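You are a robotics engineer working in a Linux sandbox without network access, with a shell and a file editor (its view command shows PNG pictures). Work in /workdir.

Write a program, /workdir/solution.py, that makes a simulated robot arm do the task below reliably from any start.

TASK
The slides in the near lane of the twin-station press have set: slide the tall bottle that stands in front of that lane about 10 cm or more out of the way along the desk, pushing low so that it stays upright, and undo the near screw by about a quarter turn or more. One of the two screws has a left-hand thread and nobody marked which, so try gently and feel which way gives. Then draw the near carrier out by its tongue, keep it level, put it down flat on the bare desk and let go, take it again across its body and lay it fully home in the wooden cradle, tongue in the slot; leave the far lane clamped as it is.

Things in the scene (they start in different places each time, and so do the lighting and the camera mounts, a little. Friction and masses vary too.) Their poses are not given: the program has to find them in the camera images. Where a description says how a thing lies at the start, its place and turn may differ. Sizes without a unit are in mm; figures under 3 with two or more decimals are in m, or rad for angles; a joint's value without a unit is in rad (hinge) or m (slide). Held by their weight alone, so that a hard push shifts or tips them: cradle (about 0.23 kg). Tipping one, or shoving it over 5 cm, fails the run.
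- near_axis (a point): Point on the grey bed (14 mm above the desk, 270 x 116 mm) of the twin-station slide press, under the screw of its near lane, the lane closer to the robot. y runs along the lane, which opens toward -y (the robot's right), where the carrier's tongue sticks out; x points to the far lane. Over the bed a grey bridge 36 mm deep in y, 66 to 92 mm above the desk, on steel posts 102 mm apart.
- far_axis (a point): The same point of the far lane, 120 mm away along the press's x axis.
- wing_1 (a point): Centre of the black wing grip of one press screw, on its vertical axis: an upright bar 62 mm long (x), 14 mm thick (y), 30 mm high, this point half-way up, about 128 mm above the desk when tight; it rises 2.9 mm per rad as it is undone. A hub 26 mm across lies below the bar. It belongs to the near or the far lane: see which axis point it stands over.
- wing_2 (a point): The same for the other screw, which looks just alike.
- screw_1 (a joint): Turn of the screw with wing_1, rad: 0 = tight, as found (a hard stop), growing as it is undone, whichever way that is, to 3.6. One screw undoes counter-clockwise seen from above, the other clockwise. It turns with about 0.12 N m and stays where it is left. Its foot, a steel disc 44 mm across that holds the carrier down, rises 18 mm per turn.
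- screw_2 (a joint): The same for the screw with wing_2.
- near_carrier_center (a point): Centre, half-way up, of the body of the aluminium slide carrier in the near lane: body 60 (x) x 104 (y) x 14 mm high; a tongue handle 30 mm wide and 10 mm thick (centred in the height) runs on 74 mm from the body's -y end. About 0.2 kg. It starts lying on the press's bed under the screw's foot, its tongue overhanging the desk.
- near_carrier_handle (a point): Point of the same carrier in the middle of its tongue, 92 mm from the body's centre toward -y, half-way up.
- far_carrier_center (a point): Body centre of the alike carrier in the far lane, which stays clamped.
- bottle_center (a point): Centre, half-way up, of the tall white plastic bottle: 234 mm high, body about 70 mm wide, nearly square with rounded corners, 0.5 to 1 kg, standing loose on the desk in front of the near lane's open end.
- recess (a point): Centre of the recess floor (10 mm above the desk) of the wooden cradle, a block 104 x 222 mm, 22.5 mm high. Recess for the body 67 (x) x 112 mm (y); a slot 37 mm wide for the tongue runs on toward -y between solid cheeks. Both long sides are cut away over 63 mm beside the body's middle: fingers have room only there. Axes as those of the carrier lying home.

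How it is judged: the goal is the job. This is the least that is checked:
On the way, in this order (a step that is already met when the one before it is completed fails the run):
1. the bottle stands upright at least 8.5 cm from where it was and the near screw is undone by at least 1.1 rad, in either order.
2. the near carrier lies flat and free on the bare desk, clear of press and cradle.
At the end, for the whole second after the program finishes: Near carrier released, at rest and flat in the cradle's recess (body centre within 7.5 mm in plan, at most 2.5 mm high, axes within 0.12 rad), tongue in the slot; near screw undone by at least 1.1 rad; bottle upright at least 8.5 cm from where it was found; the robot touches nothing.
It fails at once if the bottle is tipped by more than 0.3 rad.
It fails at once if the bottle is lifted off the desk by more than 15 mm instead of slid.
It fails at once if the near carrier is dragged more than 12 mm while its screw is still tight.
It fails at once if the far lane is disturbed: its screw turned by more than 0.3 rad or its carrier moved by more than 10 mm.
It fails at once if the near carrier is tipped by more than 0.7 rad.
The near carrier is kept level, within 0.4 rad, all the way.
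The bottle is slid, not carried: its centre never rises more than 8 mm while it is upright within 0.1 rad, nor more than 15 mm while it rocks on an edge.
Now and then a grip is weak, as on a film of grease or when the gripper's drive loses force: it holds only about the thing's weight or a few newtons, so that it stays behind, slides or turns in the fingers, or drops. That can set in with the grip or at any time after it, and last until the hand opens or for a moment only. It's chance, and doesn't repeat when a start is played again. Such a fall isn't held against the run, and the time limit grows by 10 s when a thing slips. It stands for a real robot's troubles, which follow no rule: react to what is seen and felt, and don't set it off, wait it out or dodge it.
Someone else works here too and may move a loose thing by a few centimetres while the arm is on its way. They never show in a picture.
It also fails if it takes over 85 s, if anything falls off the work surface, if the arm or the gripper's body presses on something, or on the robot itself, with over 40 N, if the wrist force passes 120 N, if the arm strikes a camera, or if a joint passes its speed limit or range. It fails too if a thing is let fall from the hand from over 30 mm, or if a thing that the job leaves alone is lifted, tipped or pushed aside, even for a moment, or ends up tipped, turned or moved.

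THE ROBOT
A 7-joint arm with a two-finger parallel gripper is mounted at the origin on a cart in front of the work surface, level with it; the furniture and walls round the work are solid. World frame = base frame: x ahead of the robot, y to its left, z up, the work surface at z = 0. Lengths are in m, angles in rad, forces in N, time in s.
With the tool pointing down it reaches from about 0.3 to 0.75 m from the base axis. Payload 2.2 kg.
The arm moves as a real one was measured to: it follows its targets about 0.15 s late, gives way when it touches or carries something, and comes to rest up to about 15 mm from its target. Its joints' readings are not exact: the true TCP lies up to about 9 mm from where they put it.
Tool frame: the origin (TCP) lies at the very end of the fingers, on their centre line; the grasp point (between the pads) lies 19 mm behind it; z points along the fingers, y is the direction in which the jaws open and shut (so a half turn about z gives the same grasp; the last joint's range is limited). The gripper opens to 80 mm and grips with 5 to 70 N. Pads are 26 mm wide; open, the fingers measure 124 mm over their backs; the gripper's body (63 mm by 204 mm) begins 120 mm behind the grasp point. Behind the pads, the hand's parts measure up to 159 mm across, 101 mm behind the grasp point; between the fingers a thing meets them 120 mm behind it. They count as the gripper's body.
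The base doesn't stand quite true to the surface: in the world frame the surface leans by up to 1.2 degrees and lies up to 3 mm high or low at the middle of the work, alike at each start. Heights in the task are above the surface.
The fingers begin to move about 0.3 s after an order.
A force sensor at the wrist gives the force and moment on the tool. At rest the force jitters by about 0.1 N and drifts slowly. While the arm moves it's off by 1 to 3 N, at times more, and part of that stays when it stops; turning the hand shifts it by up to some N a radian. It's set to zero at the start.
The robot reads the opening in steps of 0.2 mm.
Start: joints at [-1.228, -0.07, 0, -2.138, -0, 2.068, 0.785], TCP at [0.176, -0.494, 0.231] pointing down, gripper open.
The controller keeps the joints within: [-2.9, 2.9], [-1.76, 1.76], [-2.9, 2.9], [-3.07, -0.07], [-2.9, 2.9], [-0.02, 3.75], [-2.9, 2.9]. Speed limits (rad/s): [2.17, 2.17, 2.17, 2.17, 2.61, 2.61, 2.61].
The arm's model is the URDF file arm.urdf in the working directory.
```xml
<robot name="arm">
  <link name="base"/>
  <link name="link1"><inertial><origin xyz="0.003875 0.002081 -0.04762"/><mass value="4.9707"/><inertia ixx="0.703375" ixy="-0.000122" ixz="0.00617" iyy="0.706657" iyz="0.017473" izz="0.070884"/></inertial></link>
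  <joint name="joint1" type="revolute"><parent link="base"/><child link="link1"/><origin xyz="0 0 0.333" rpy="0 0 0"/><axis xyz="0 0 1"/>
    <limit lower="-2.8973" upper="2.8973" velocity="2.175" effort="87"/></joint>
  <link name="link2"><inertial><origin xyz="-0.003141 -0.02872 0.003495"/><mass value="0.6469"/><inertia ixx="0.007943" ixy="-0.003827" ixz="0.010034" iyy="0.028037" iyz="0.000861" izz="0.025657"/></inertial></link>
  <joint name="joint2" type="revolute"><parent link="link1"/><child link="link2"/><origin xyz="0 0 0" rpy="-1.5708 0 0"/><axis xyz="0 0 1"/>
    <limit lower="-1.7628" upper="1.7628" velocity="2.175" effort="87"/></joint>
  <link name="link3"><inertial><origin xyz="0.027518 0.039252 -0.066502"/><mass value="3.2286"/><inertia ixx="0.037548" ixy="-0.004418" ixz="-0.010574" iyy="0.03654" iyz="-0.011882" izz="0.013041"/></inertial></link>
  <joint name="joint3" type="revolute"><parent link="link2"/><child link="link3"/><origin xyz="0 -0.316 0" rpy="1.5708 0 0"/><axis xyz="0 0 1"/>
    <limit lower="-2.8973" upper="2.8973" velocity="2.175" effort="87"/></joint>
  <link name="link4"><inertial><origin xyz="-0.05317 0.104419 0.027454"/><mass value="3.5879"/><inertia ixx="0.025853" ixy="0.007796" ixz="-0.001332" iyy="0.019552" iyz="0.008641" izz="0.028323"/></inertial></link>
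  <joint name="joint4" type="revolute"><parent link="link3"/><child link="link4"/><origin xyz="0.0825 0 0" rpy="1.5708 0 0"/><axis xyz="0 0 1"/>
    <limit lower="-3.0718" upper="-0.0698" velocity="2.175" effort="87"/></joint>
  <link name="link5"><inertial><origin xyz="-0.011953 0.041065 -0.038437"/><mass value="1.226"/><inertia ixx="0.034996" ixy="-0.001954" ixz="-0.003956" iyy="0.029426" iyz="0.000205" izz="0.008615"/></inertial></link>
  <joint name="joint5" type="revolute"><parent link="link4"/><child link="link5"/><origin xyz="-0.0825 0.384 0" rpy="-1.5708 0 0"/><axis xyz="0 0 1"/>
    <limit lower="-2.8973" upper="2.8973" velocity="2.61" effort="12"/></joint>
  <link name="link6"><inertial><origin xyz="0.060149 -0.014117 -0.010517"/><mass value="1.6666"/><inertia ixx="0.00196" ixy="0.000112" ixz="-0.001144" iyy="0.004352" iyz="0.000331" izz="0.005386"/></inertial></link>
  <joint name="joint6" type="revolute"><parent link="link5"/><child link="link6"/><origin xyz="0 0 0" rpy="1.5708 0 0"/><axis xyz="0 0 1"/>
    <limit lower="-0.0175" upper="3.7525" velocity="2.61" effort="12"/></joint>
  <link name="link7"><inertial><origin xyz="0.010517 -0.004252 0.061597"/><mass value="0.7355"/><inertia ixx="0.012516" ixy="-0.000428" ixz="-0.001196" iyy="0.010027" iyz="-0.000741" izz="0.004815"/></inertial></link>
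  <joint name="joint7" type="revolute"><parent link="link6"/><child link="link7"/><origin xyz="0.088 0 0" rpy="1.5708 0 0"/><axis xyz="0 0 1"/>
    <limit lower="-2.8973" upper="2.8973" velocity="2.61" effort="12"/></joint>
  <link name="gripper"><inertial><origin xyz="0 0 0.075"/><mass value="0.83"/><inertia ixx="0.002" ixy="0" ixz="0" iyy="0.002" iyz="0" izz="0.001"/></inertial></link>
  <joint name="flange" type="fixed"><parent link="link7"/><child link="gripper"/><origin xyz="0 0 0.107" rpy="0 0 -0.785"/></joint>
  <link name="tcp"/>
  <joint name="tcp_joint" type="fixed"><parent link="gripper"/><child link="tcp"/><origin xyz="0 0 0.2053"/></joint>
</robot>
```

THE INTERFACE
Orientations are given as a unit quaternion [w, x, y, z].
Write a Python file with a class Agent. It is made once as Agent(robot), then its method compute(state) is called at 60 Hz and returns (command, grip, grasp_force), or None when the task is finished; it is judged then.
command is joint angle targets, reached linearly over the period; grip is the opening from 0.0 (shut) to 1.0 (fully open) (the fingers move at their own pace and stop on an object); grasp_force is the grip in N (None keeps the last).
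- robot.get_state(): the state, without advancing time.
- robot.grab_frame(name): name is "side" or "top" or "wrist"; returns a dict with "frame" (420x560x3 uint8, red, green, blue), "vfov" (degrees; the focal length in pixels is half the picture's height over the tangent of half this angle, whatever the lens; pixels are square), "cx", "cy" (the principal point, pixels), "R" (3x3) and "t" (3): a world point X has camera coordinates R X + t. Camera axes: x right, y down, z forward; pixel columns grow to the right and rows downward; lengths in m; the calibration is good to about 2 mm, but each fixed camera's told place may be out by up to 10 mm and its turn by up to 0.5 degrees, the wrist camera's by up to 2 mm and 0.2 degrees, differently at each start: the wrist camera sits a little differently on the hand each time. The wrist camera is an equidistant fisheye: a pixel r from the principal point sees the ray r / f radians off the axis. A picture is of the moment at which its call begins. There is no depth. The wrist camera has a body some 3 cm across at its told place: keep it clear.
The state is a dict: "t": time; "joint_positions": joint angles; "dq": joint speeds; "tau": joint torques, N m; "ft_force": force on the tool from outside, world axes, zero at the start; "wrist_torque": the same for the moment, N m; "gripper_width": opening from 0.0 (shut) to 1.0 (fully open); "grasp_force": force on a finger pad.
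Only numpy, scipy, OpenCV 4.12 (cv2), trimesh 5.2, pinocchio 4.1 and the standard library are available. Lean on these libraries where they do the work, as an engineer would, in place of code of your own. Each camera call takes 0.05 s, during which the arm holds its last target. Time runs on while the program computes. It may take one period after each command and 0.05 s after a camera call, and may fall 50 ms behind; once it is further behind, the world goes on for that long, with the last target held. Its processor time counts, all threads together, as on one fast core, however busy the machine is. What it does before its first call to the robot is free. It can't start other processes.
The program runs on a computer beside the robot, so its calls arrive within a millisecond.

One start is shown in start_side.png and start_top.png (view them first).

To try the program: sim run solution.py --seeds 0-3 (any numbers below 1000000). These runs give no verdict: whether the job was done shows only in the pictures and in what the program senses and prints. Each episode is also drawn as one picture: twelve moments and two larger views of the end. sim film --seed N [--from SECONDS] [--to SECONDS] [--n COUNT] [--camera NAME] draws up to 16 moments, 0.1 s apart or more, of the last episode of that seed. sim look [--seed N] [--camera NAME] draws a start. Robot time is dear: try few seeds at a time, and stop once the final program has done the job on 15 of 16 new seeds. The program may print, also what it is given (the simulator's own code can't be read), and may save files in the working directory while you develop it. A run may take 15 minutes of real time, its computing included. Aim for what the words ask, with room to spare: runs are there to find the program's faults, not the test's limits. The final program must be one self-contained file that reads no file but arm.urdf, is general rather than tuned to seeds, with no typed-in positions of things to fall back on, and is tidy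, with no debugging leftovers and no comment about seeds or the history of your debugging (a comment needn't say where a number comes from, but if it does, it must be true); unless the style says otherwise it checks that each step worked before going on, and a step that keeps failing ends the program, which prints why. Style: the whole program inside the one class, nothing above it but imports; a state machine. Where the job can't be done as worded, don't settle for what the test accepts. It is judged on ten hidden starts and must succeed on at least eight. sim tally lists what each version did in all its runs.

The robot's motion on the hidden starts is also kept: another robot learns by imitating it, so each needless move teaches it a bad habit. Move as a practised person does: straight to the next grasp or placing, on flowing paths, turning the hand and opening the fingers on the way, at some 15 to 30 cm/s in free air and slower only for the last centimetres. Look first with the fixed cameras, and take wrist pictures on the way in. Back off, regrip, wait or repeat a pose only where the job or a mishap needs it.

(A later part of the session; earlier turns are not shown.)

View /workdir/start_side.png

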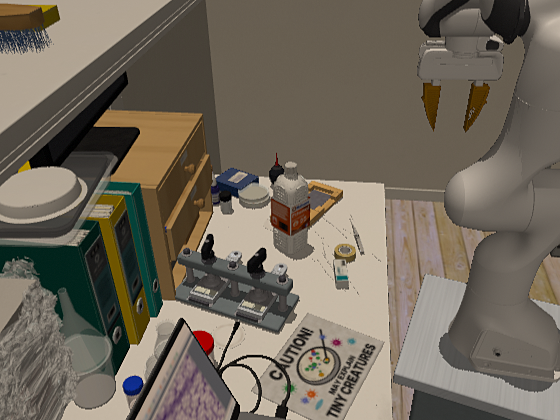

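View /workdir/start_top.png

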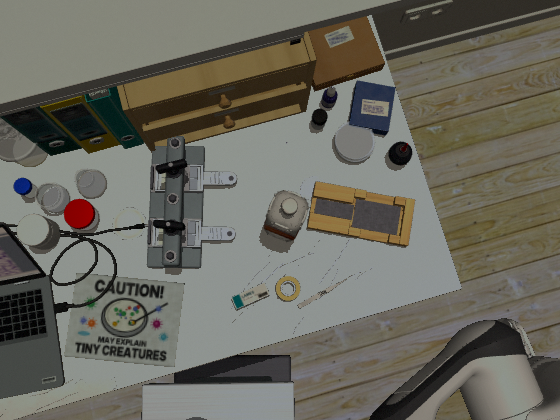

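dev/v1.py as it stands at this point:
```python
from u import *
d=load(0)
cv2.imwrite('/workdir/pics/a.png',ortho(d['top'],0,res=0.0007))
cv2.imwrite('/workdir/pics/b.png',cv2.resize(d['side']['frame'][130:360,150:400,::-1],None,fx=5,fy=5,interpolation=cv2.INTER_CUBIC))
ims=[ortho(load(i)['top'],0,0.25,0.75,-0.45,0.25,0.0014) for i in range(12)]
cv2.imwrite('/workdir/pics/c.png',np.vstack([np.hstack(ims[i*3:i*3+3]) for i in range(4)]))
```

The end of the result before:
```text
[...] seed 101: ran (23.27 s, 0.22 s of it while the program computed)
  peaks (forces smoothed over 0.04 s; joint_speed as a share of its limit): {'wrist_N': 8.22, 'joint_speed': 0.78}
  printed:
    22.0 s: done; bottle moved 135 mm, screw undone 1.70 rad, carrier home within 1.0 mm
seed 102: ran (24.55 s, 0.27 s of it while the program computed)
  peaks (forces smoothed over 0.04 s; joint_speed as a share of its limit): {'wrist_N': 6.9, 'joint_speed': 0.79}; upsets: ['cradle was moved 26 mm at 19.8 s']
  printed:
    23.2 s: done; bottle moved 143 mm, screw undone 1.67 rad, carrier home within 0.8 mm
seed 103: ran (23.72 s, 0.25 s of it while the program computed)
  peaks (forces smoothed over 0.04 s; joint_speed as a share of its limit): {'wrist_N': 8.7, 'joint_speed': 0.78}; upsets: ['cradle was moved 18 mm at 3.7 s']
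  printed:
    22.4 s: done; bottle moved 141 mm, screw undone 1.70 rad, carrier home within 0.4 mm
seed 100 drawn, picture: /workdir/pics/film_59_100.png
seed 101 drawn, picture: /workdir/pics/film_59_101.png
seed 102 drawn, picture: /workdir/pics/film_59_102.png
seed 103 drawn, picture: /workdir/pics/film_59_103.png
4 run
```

```bash
cd /workdir && cat > dev/ends.py <<'E'
import sys,glob,cv2,numpy as np
ims=[]
for s in sys.argv[1:]:
    im=cv2.imread(max(glob.glob(f'/workdir/pics/film_*_{s}.png'),key=lambda p:int(p.split('_')[1])))[675:].copy(); cv2.putText(im,s,(10,50),0,1,(0,0,255),2); ims.append(im)
cv2.imwrite('/workdir/pics/a.png',np.vstack(ims))
E
python dev/ends.py 100 101 102 103; sim film --seed 102 --from 13 --to 23.5 --n 16 --camera wrist
```

View /workdir/pics/a.png

```text
picture: /workdir/pics/part_0_102.png
```

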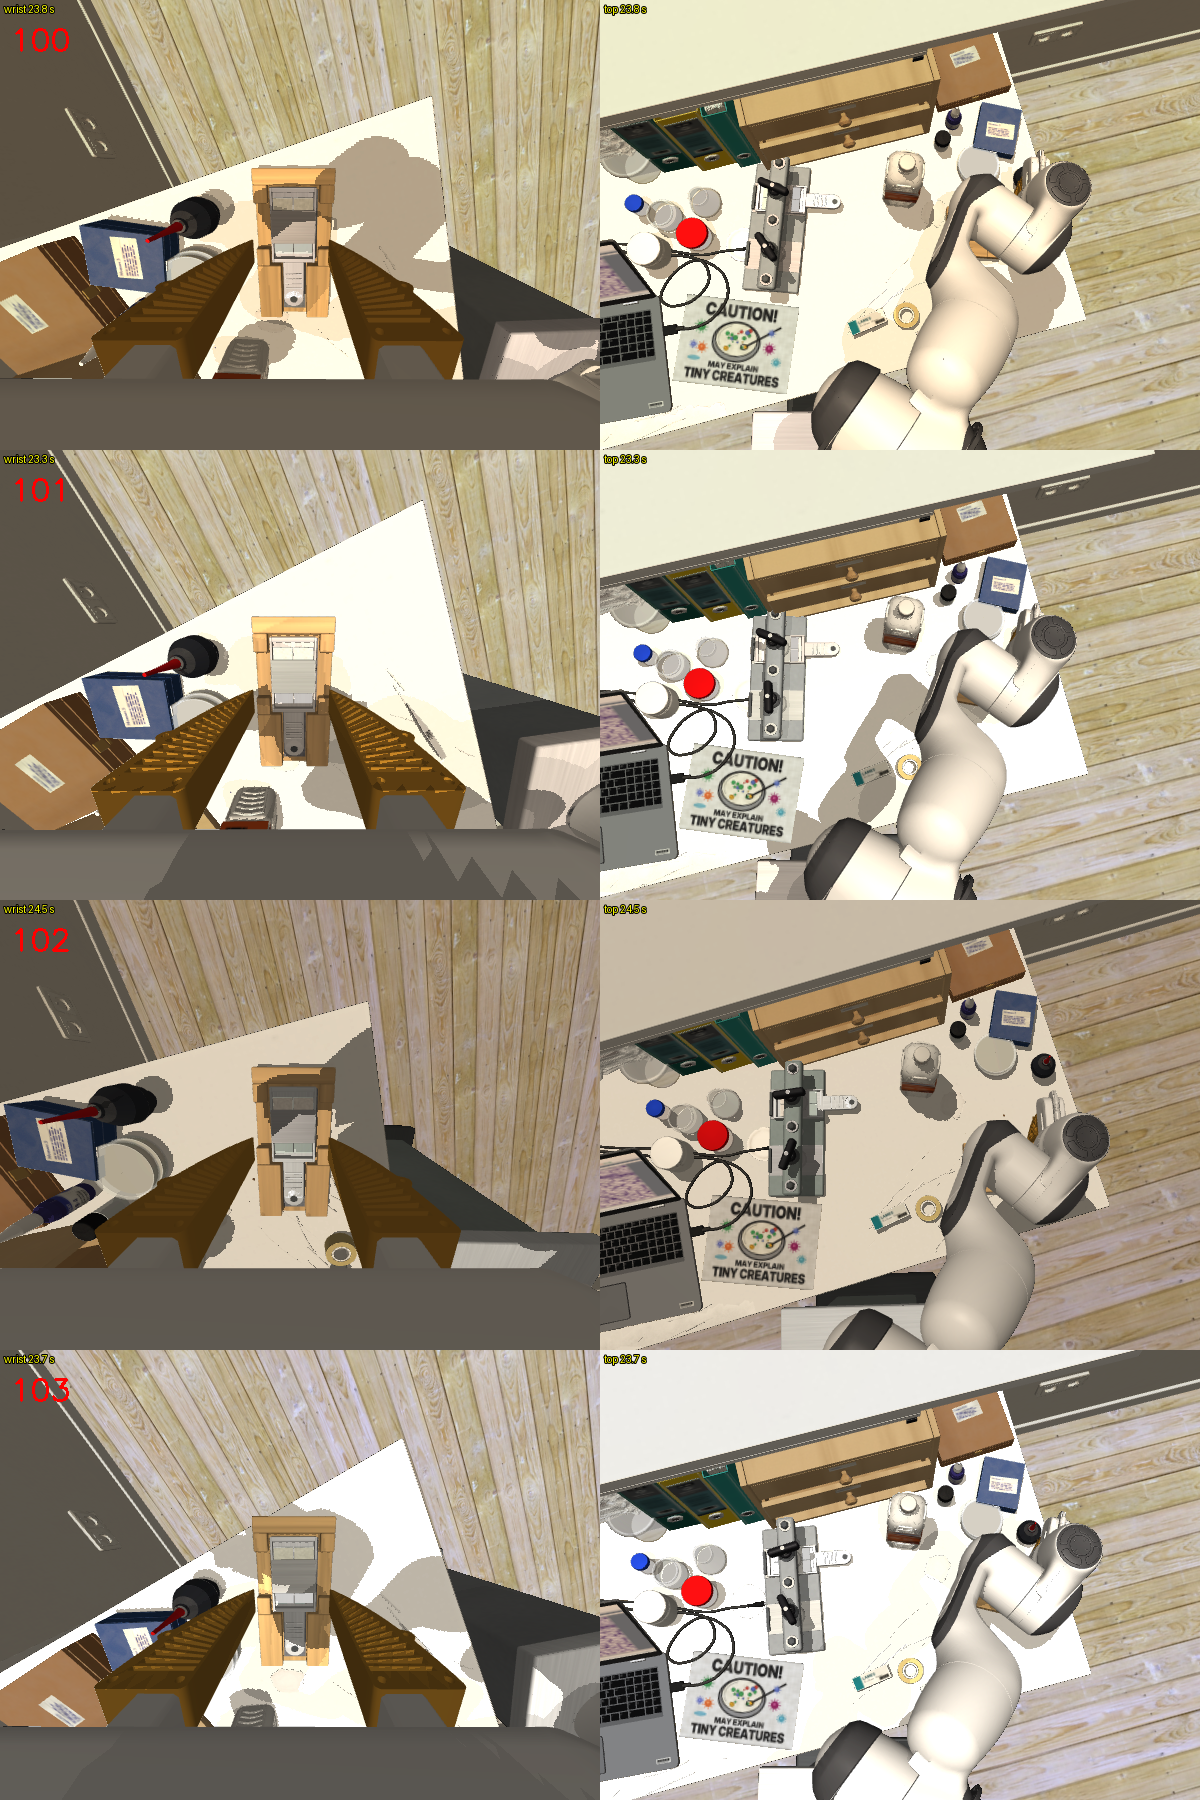

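View /workdir/pics/part_0_102.png

```bash
cd /workdir && sim run solution.py --seeds 104-107 && python dev/ends.py 104 105 106 107
```

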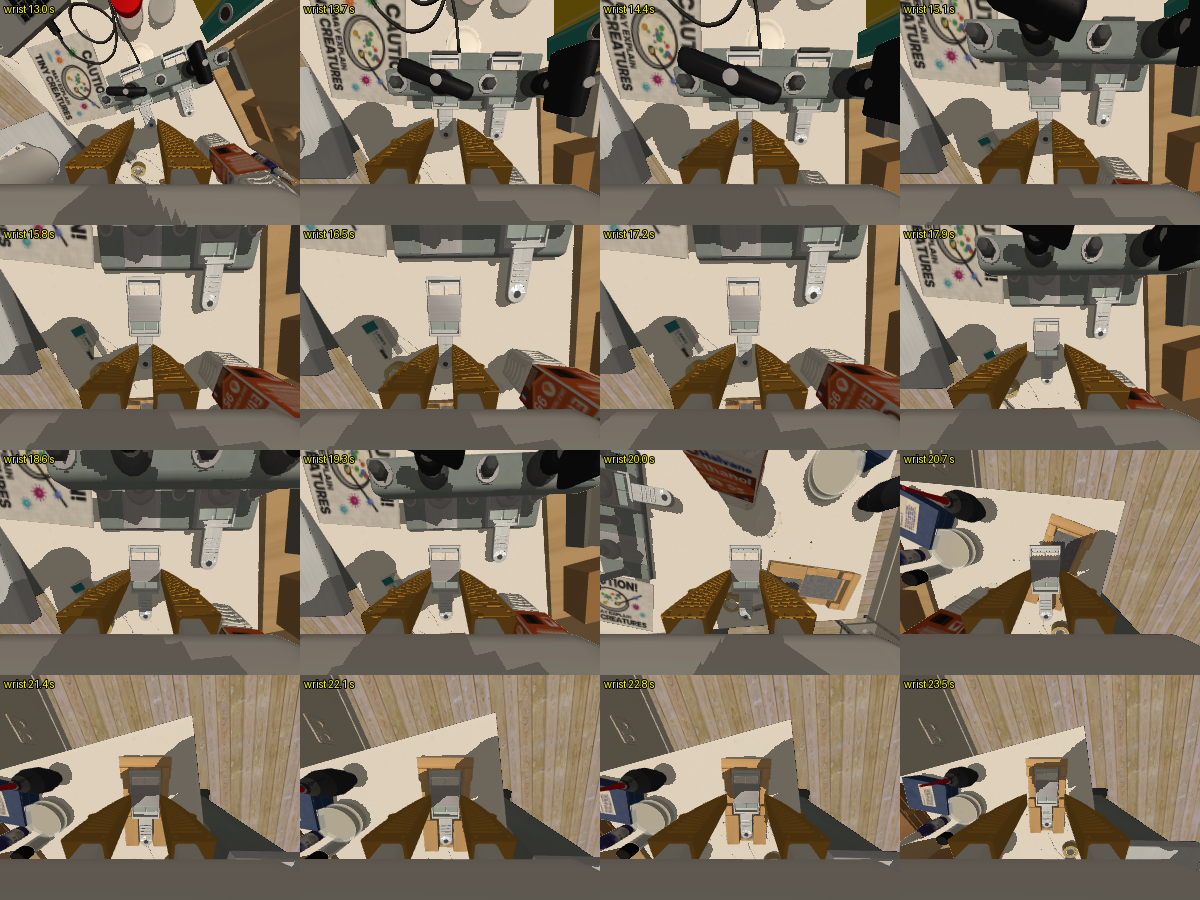

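```text
seed 104: ran (23.27 s, 0.26 s of it while the program computed)
  peaks (forces smoothed over 0.04 s; joint_speed as a share of its limit): {'wrist_N': 6.17, 'joint_speed': 0.77}
  printed:
    22.0 s: done; bottle moved 122 mm, screw undone 1.71 rad, carrier home within 0.6 mm
seed 105: ran (28.02 s, 0.42 s of it while the program computed)
  peaks (forces smoothed over 0.04 s; joint_speed as a share of its limit): {'wrist_N': 11.57, 'joint_speed': 0.74}; upsets: ['cradle was moved 29 mm at 23.5 s']
  printed:
    18.6 s: lay_in_cradle: the grip went weak; trying again
    26.7 s: done; bottle moved 138 mm, screw undone 1.67 rad, carrier home within 0.5 mm
seed 106: ran (24.58 s, 0.25 s of it while the program computed)
  peaks (forces smoothed over 0.04 s; joint_speed as a share of its limit): {'wrist_N': 8.01, 'joint_speed': 0.77}
  printed:
    23.3 s: done; bottle moved 137 mm, screw undone 1.68 rad, carrier home within 0.3 mm
seed 107: ran (25.12 s, 0.28 s of it while the program computed)
  peaks (forces smoothed over 0.04 s; joint_speed as a share of its limit): {'wrist_N': 7.91, 'joint_speed': 0.8}
  printed:
    23.8 s: done; bottle moved 119 mm, screw undone 1.68 rad, carrier home within 1.9 mm
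seed 104 drawn, picture: /workdir/pics/film_63_104.png
seed 105 drawn, picture: /workdir/pics/film_63_105.png
seed 106 drawn, picture: /workdir/pics/film_63_106.png
seed 107 drawn, picture: /workdir/pics/film_63_107.png
4 run
```

View /workdir/pics/a.png

```bash
cd /workdir && sim film --seed 105 --from 17.8 --to 20.8 --n 16 --camera wrist
```

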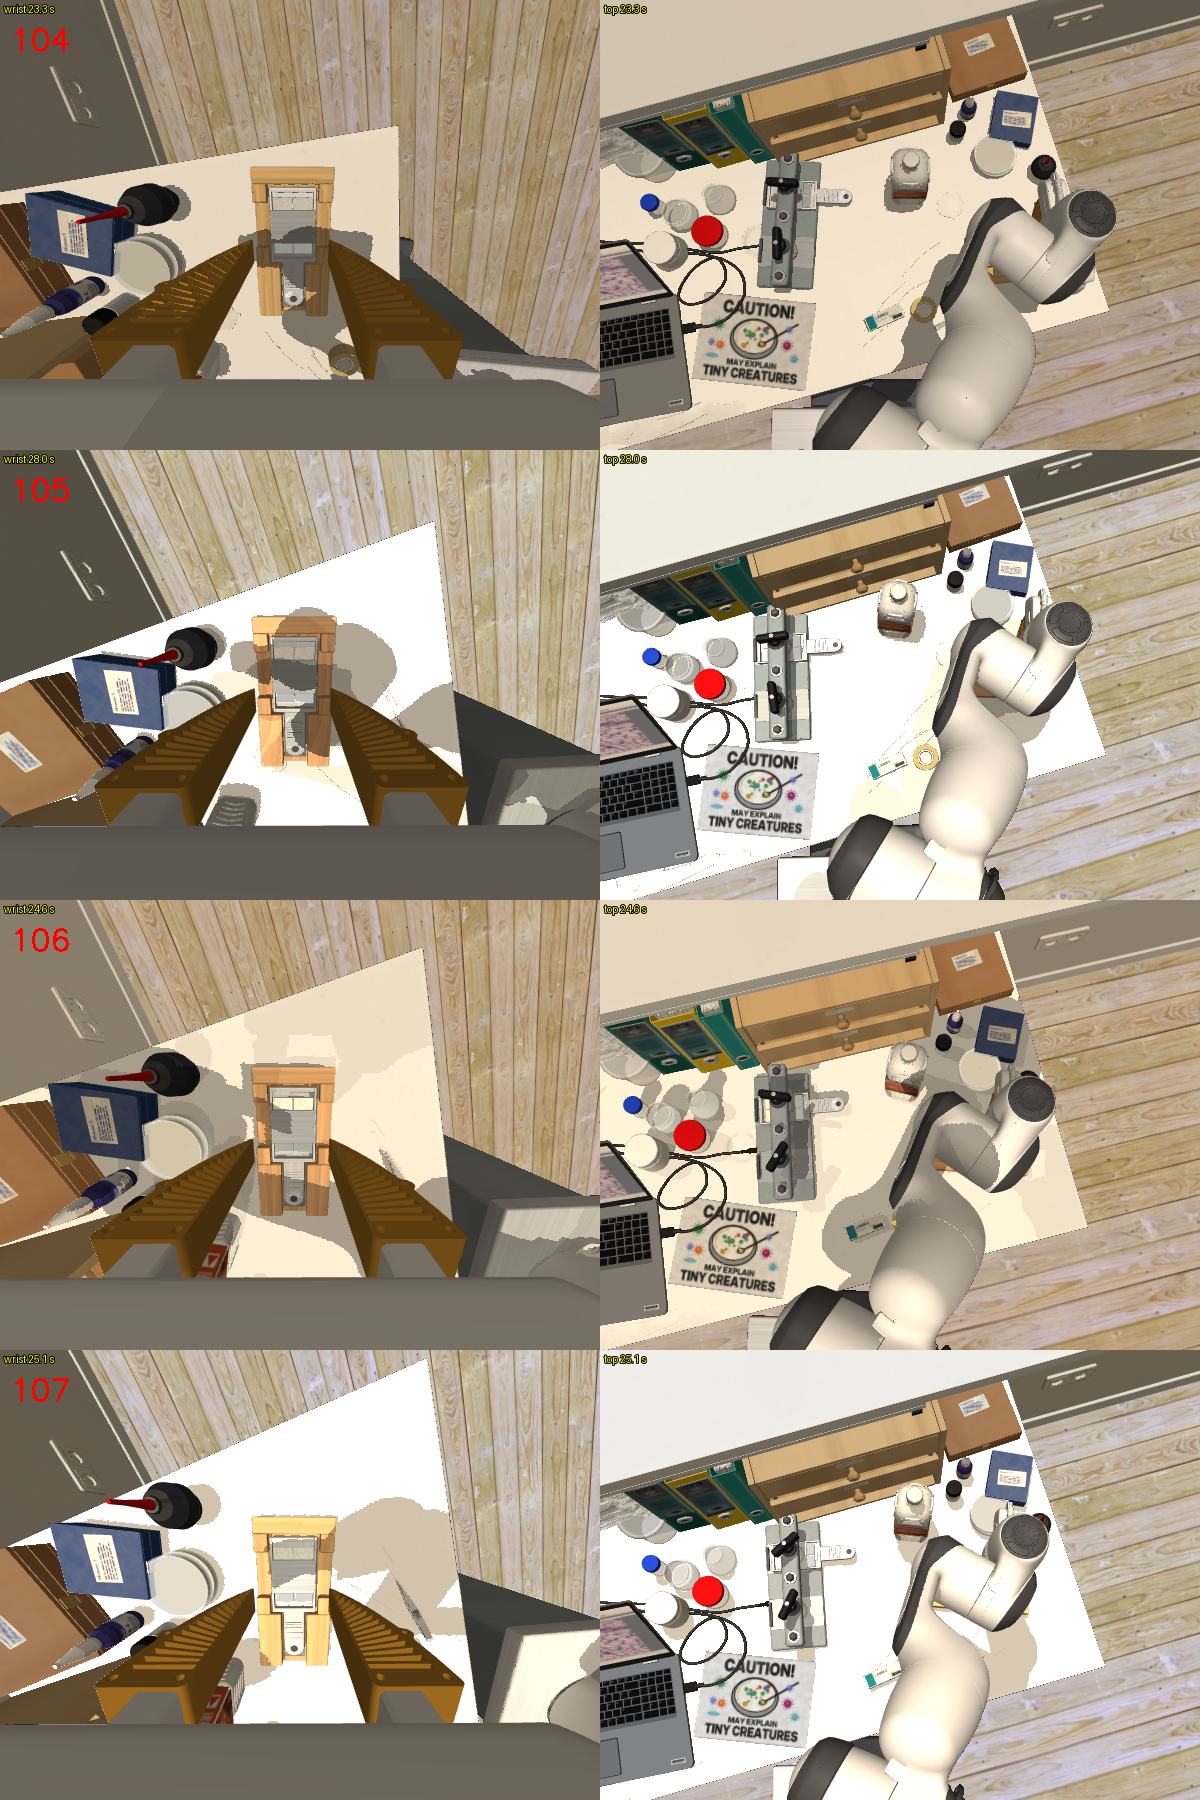

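```text
picture: /workdir/pics/part_1_105.png
```

View /workdir/pics/part_1_105.png

```bash
cd /workdir && sim run solution.py --seeds 108-111 && python dev/ends.py 108 109 110 111
```

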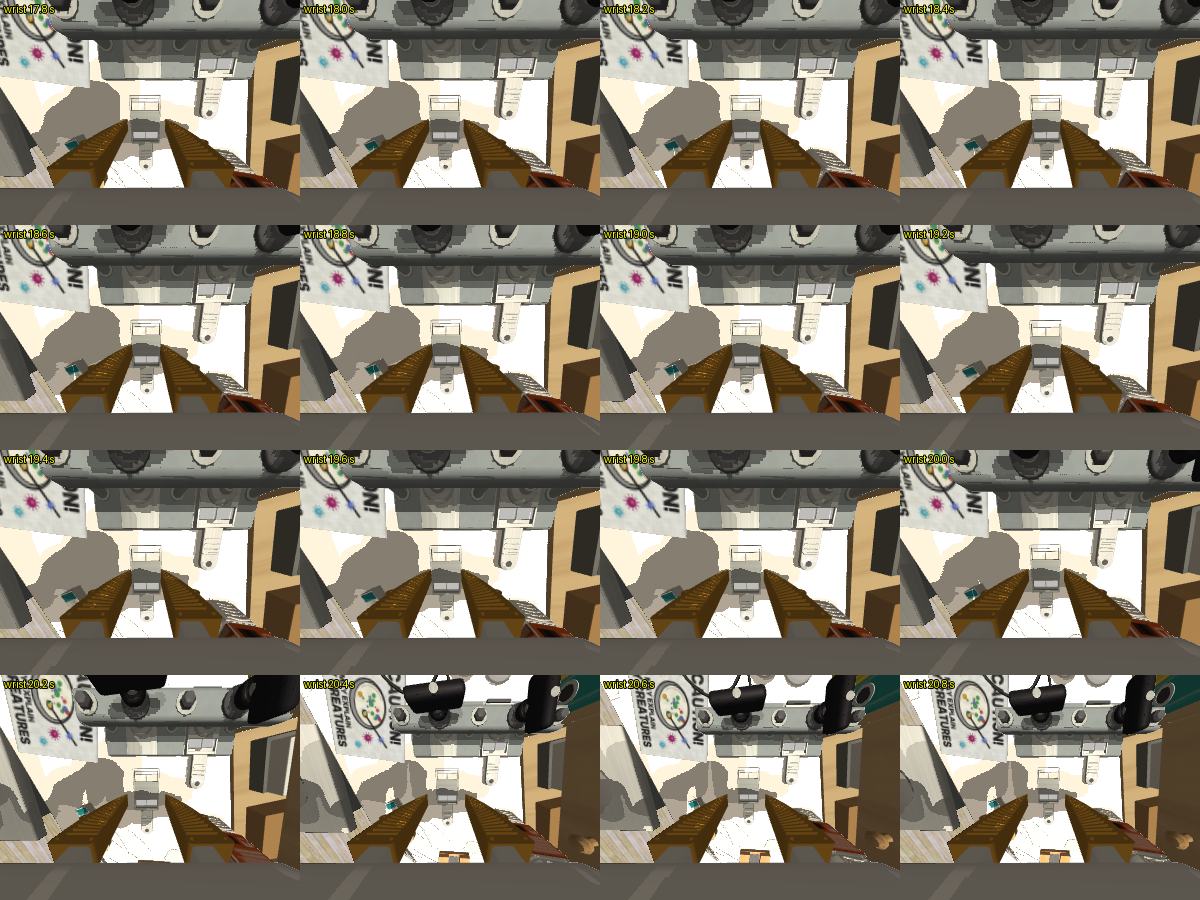

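```text
seed 108: ran (24.02 s, 0.23 s of it while the program computed)
  peaks (forces smoothed over 0.04 s; joint_speed as a share of its limit): {'wrist_N': 5.94, 'joint_speed': 0.78}; upsets: ['cradle was moved 27 mm at 3.3 s']
  printed:
    22.7 s: done; bottle moved 129 mm, screw undone 1.67 rad, carrier home within 1.8 mm
seed 109: ran (23.2 s, 0.23 s of it while the program computed)
  peaks (forces smoothed over 0.04 s; joint_speed as a share of its limit): {'wrist_N': 11.63, 'joint_speed': 0.77}
  printed:
    21.9 s: done; bottle moved 137 mm, screw undone 1.70 rad, carrier home within 1.6 mm
seed 110: ran (23.51 s, 0.23 s of it while the program computed)
  peaks (forces smoothed over 0.04 s; joint_speed as a share of its limit): {'wrist_N': 3.37, 'joint_speed': 0.77}
  printed:
    22.2 s: done; bottle moved 125 mm, screw undone 1.71 rad, carrier home within 0.6 mm
seed 111: ran (23.42 s, 0.23 s of it while the program computed)
  peaks (forces smoothed over 0.04 s; joint_speed as a share of its limit): {'wrist_N': 4.78, 'joint_speed': 0.77}
  printed:
    22.1 s: done; bottle moved 128 mm, screw undone 1.51 rad, carrier home within 0.7 mm
seed 108 drawn, picture: /workdir/pics/film_67_108.png
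seed 109 drawn, picture: /workdir/pics/film_67_109.png
seed 110 drawn, picture: /workdir/pics/film_67_110.png
seed 111 drawn, picture: /workdir/pics/film_67_111.png
4 run
```

View /workdir/pics/a.png

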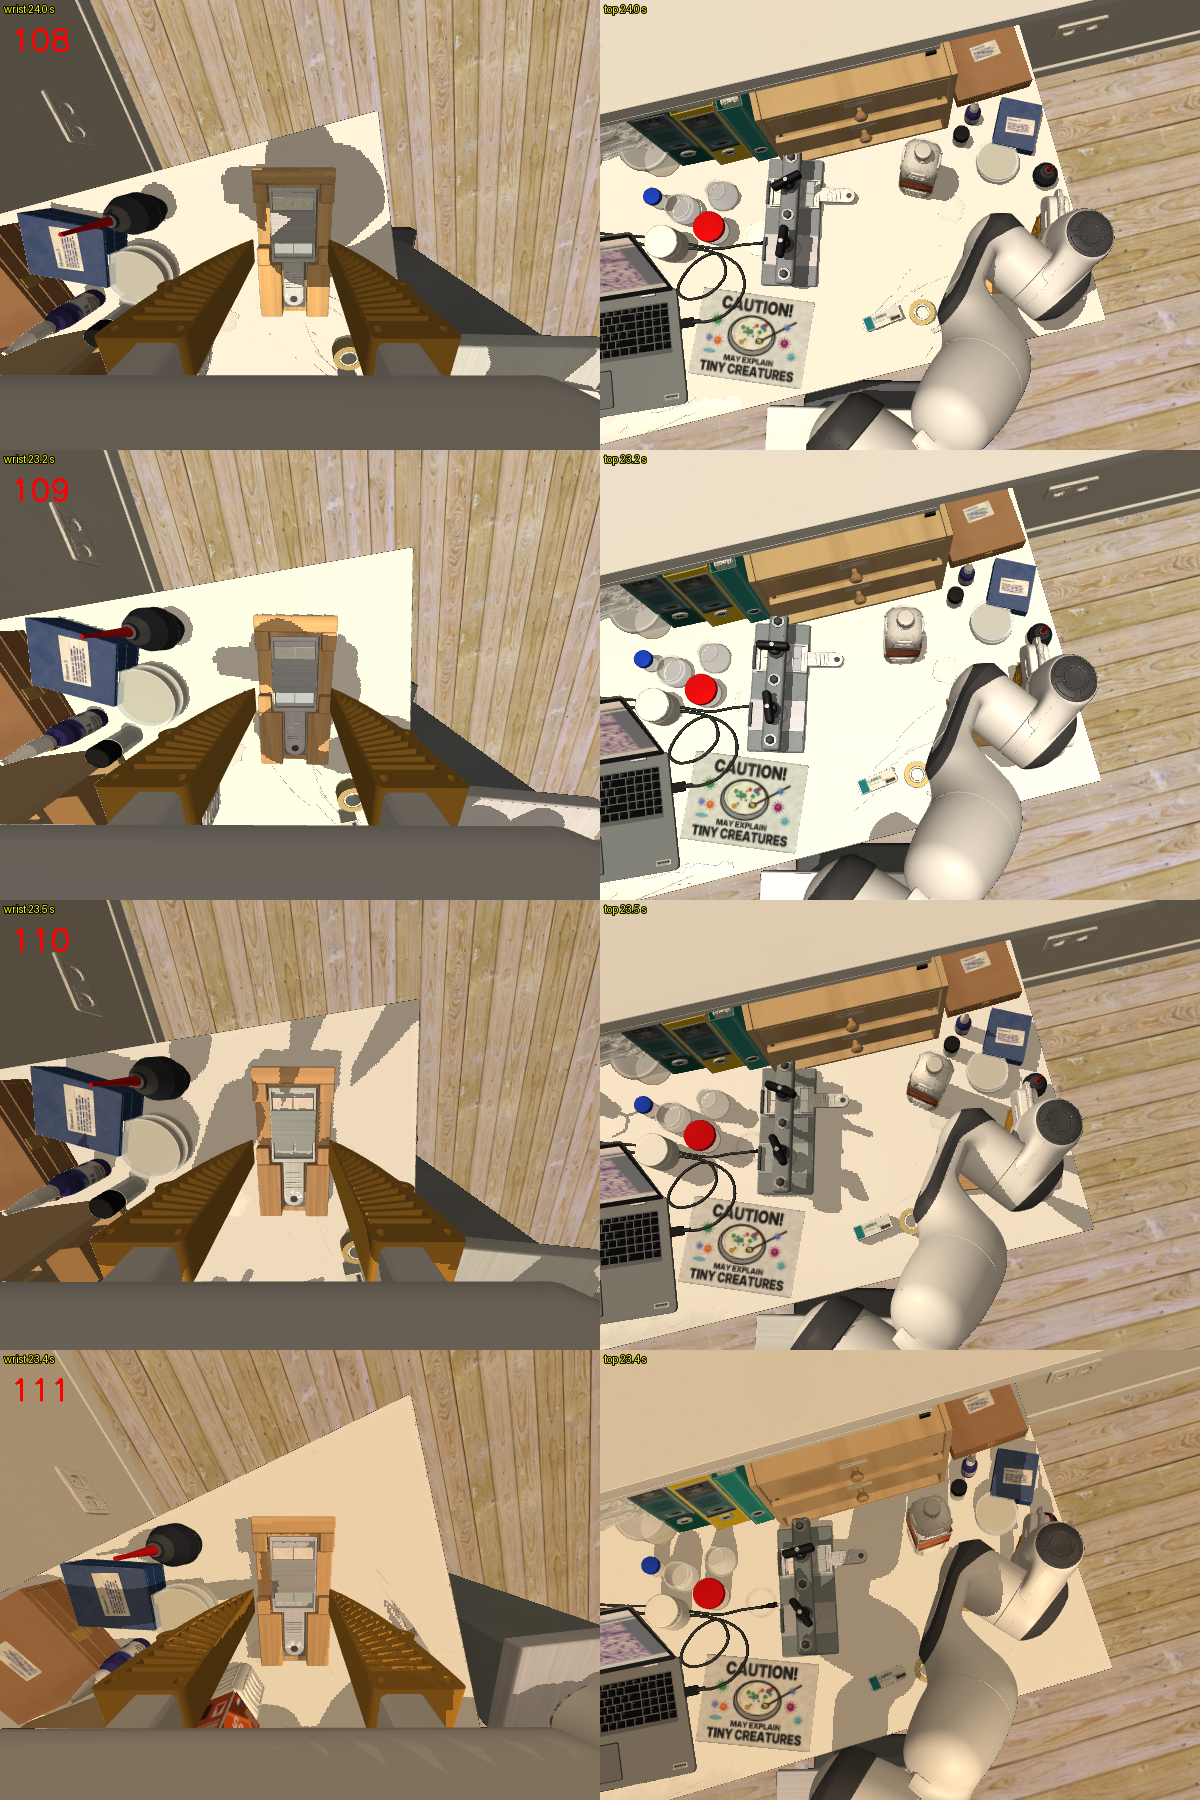

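```bash
cd /workdir && md5sum solution.py && sim run solution.py --seeds 112-115 && python dev/ends.py 112 113 114 115
```

View /workdir/pics/a.png

```text
ba3af7c632c287176f4d8e244da1006a  solution.py
seed 112: ran (23.4 s, 0.27 s of it while the program computed)
  peaks (forces smoothed over 0.04 s; joint_speed as a share of its limit): {'wrist_N': 11.05, 'joint_speed': 0.78}
  printed:
    22.1 s: done; bottle moved 135 mm, screw undone 1.71 rad, carrier home within 0.4 mm
seed 113: ran (24.42 s, 0.25 s of it while the program computed)
  peaks (forces smoothed over 0.04 s; joint_speed as a share of its limit): {'wrist_N': 10.01, 'joint_speed': 0.77}
  printed:
    23.1 s: done; bottle moved 141 mm, screw undone 1.67 rad, carrier home within 0.8 mm
seed 114: ran (23.28 s, 0.3 s of it while the program computed)
  peaks (forces smoothed over 0.04 s; joint_speed as a share of its limit): {'wrist_N': 6.47, 'joint_speed': 0.77}
  printed:
    22.0 s: done; bottle moved 123 mm, screw undone 1.70 rad, carrier home within 1.4 mm
seed 115: ran (24.71 s, 0.33 s of it while the program computed)
  peaks (forces smoothed over 0.04 s; joint_speed as a share of its limit): {'wrist_N': 7.03, 'joint_speed': 0.74}
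  printed:
    23.4 s: done; bottle moved 131 mm, screw undone 1.68 rad, carrier home within 1.4 mm
seed 112 drawn, picture: /workdir/pics/film_71_112.png
seed 113 drawn, picture: /workdir/pics/film_71_113.png
seed 114 drawn, picture: /workdir/pics/film_71_114.png
seed 115 drawn, picture: /workdir/pics/film_71_115.png
4 run
```

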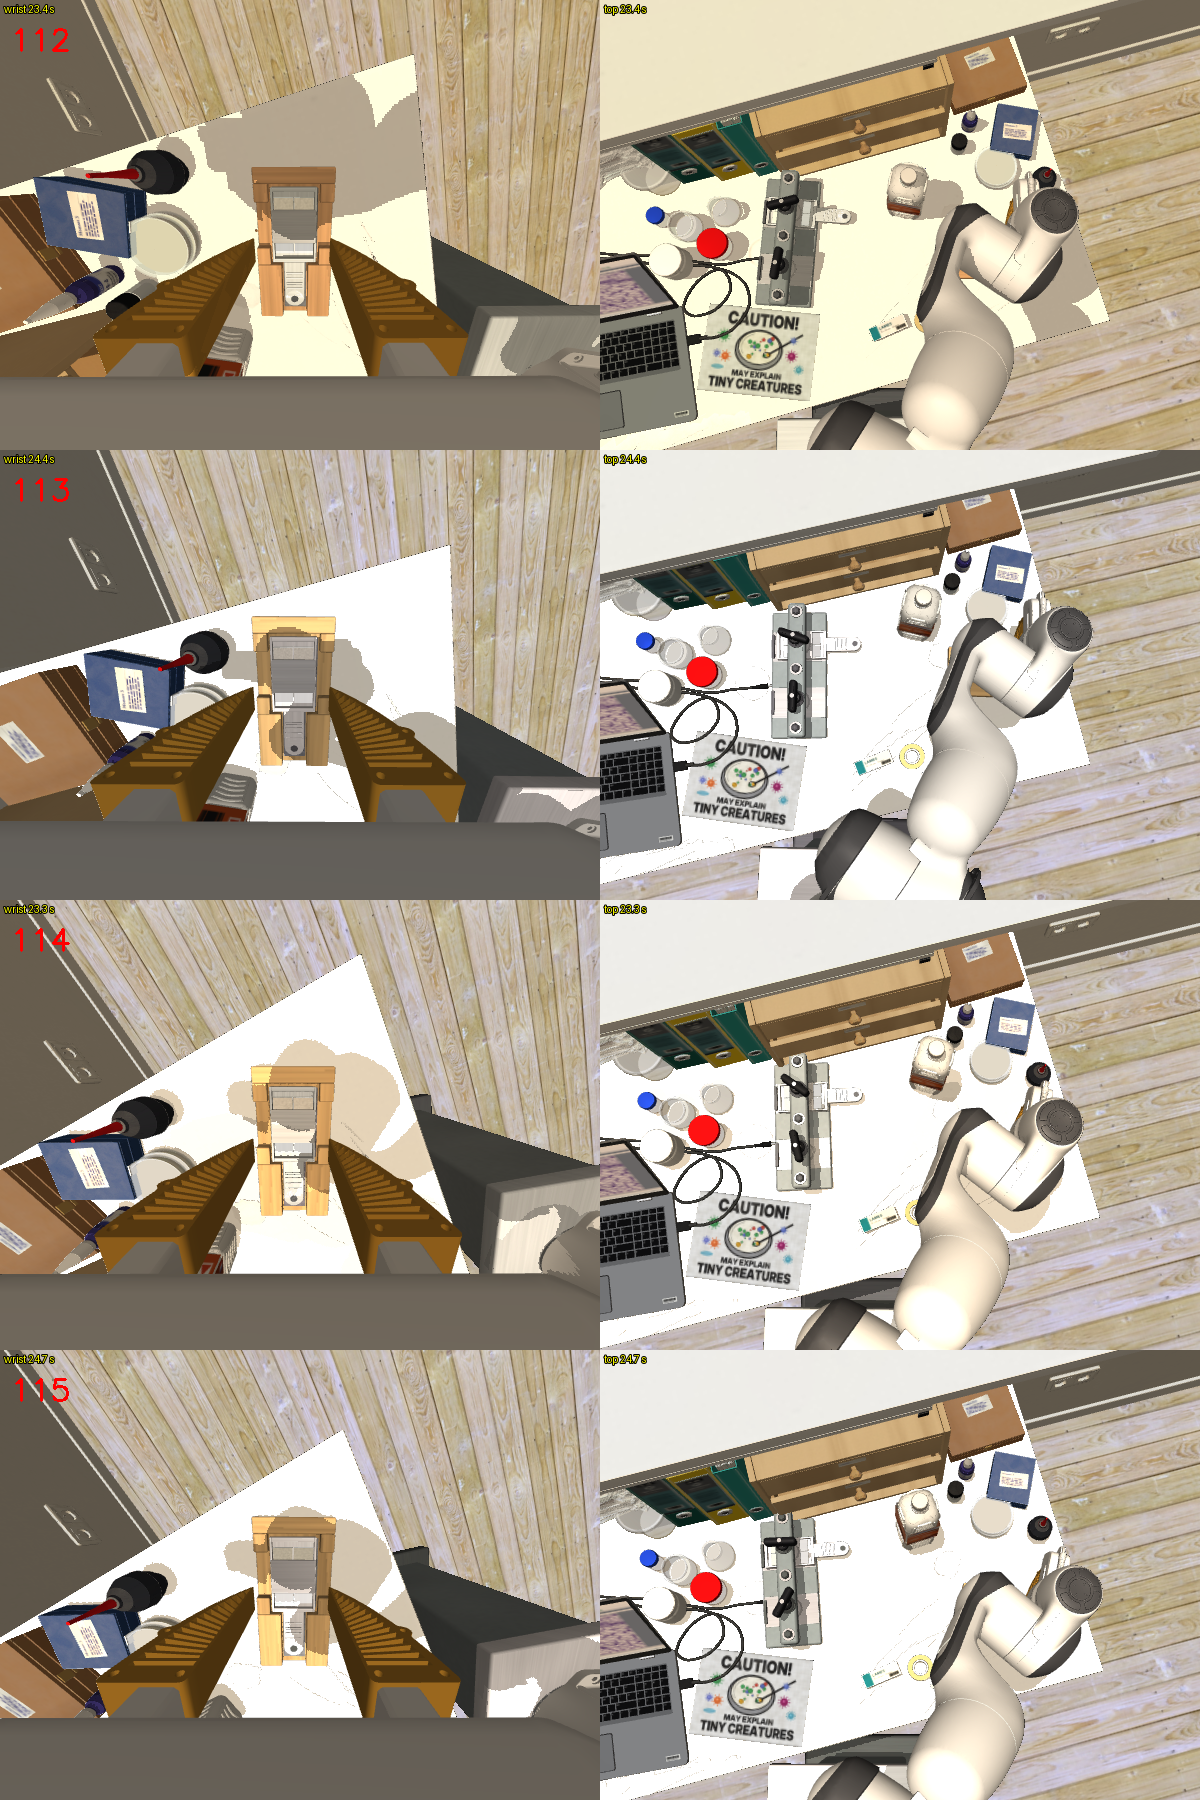

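```bash
cd /workdir && a=$(sim film --seed 114 --from 3.4 --to 6.2 --n 8 --camera top | awk '{print $2}'); b=$(sim film --seed 114 --from 3.4 --to 6.2 --n 8 --camera side | awk '{print $2}'); python - <<E
import cv2,numpy as np,ast
def tiles(p,box):
    im=cv2.imread(p); h,w=im.shape[:2]; n=4 if abs(w/4*0.75*2-h)<4 else 3; tw=w//n; th=tw*3//4
    t=[im[i//n*th:(i//n+1)*th,i%n*tw:(i%n+1)*tw] for i in range(8)]
    t=[cv2.resize(x[int(box[0]*th):int(box[1]*th),int(box[2]*tw):int(box[3]*tw)],(380,380),interpolation=cv2.INTER_CUBIC) for x in t]
    return np.vstack([np.hstack(t[:4]),np.hstack(t[4:])])
cv2.imwrite('pics/a.png',np.vstack([tiles('$a',(.15,.7,.36,.77)),tiles('$b',(.3,.75,.35,.69))]))
s=open('solution.py').read(); print([type(n).__name__ for n in ast.parse(s).body], len(s.splitlines()))
E
grep -n -i "seed\|debug\|pickle\|open(\|print(" solution.py; md5sum solution.py; sim tally
```

View /workdir/pics/a.png

```text
['Import', 'ImportFrom', 'ImportFrom', 'Import', 'Import', 'Import', 'ClassDef'] 1094
121:            print(f"{self.time:.1f} s: giving up, {self.state_name} keeps failing: {reason}")
123:        print(f"{self.time:.1f} s: {self.state_name}: {reason}; trying again")
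346:        print(f"{self.time:.1f} s: done; bottle moved {1000 * self.bottle_travel():.0f} mm, "
ba3af7c632c287176f4d8e244da1006a  solution.py
version 1, dev/dump.py: 32 runs, on seeds 0-31; peak wrist force 0 N, highest fall 0 mm, largest shift of a thing to be left alone 0 mm
version 2, dev/survey.py: 1 runs, on seeds 0; peak wrist force 1 N, highest fall 0 mm, largest shift of a thing to be left alone 0 mm
version 3, dev/run.py: 1 runs, on seeds 0; peak wrist force 8 N, highest fall 0 mm, largest shift of a thing to be left alone 0 mm
version 4, dev/run.py: 1 runs, on seeds 0; peak wrist force 10 N, highest fall 2 mm, largest shift of a thing to be left alone 0 mm
version 5, dev/run.py: 4 runs, on seeds 0-3; peak wrist force 54 N, highest fall 0 mm, largest shift of a thing to be left alone 0 mm
version 6, dev/run.py: 5 runs, on seeds 1-5; peak wrist force 8 N, highest fall 0 mm, largest shift of a thing to be left alone 0 mm
version 7, dev/run.py: 3 runs, on seeds 0-1,3; peak wrist force 15 N, highest fall 11 mm, largest shift of a thing to be left alone 0 mm
version 8, dev/run.py: 4 runs, on seeds 9,20,26,30; peak wrist force 10 N, highest fall 0 mm, largest shift of a thing to be left alone 0 mm
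version 9, dev/run.py: 3 runs, on seeds 0-1,3; peak wrist force 8 N, highest fall 11 mm, largest shift of a thing to be left alone 0 mm
version 10, dev/run.py: 1 runs, on seeds 0; peak wrist force 8 N, highest fall 6 mm, largest shift of a thing to be left alone 0 mm
version 11, solution.py as it stands: 16 runs, on seeds 100-115; peak wrist force 12 N, highest fall 0 mm, largest shift of a thing to be left alone 0 mm
```

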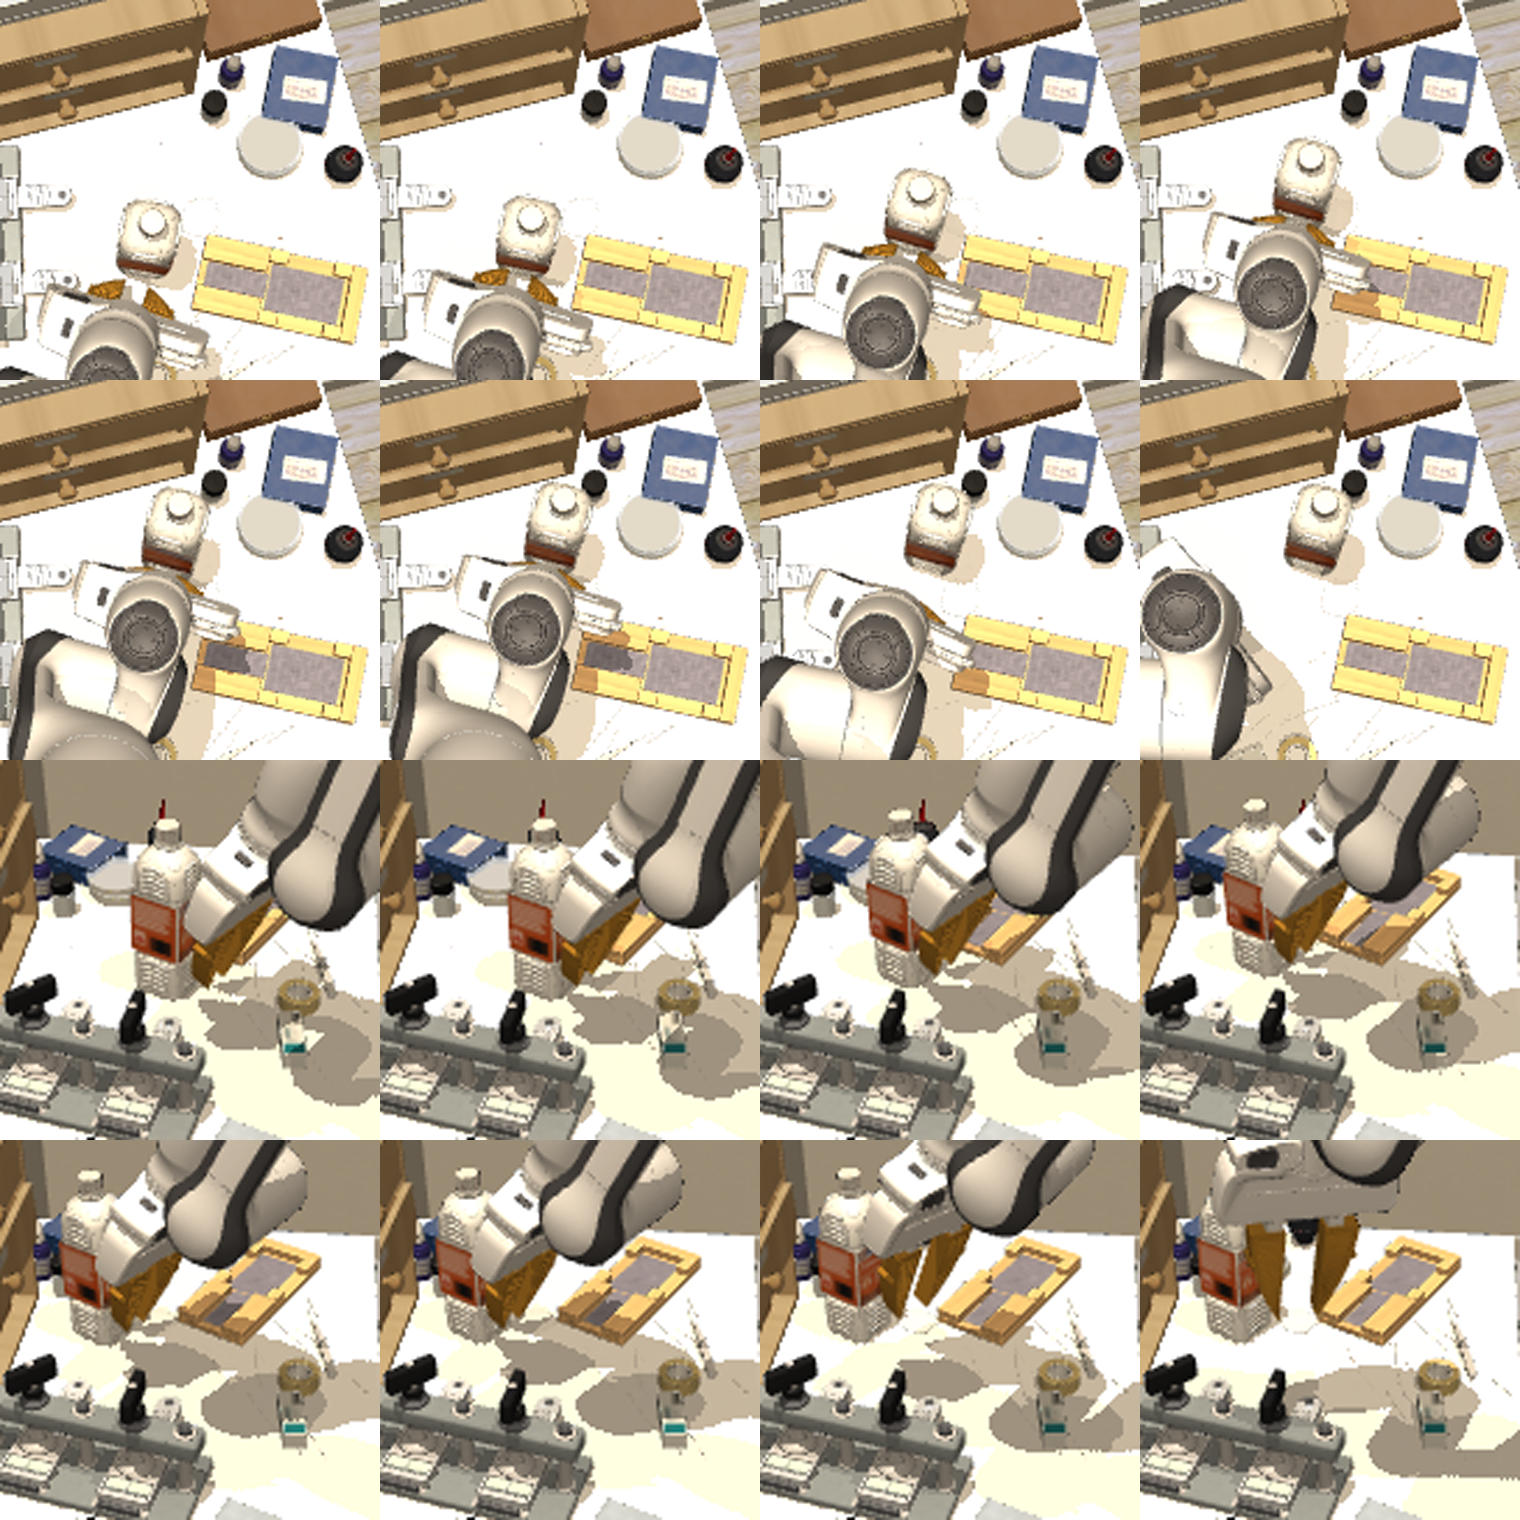

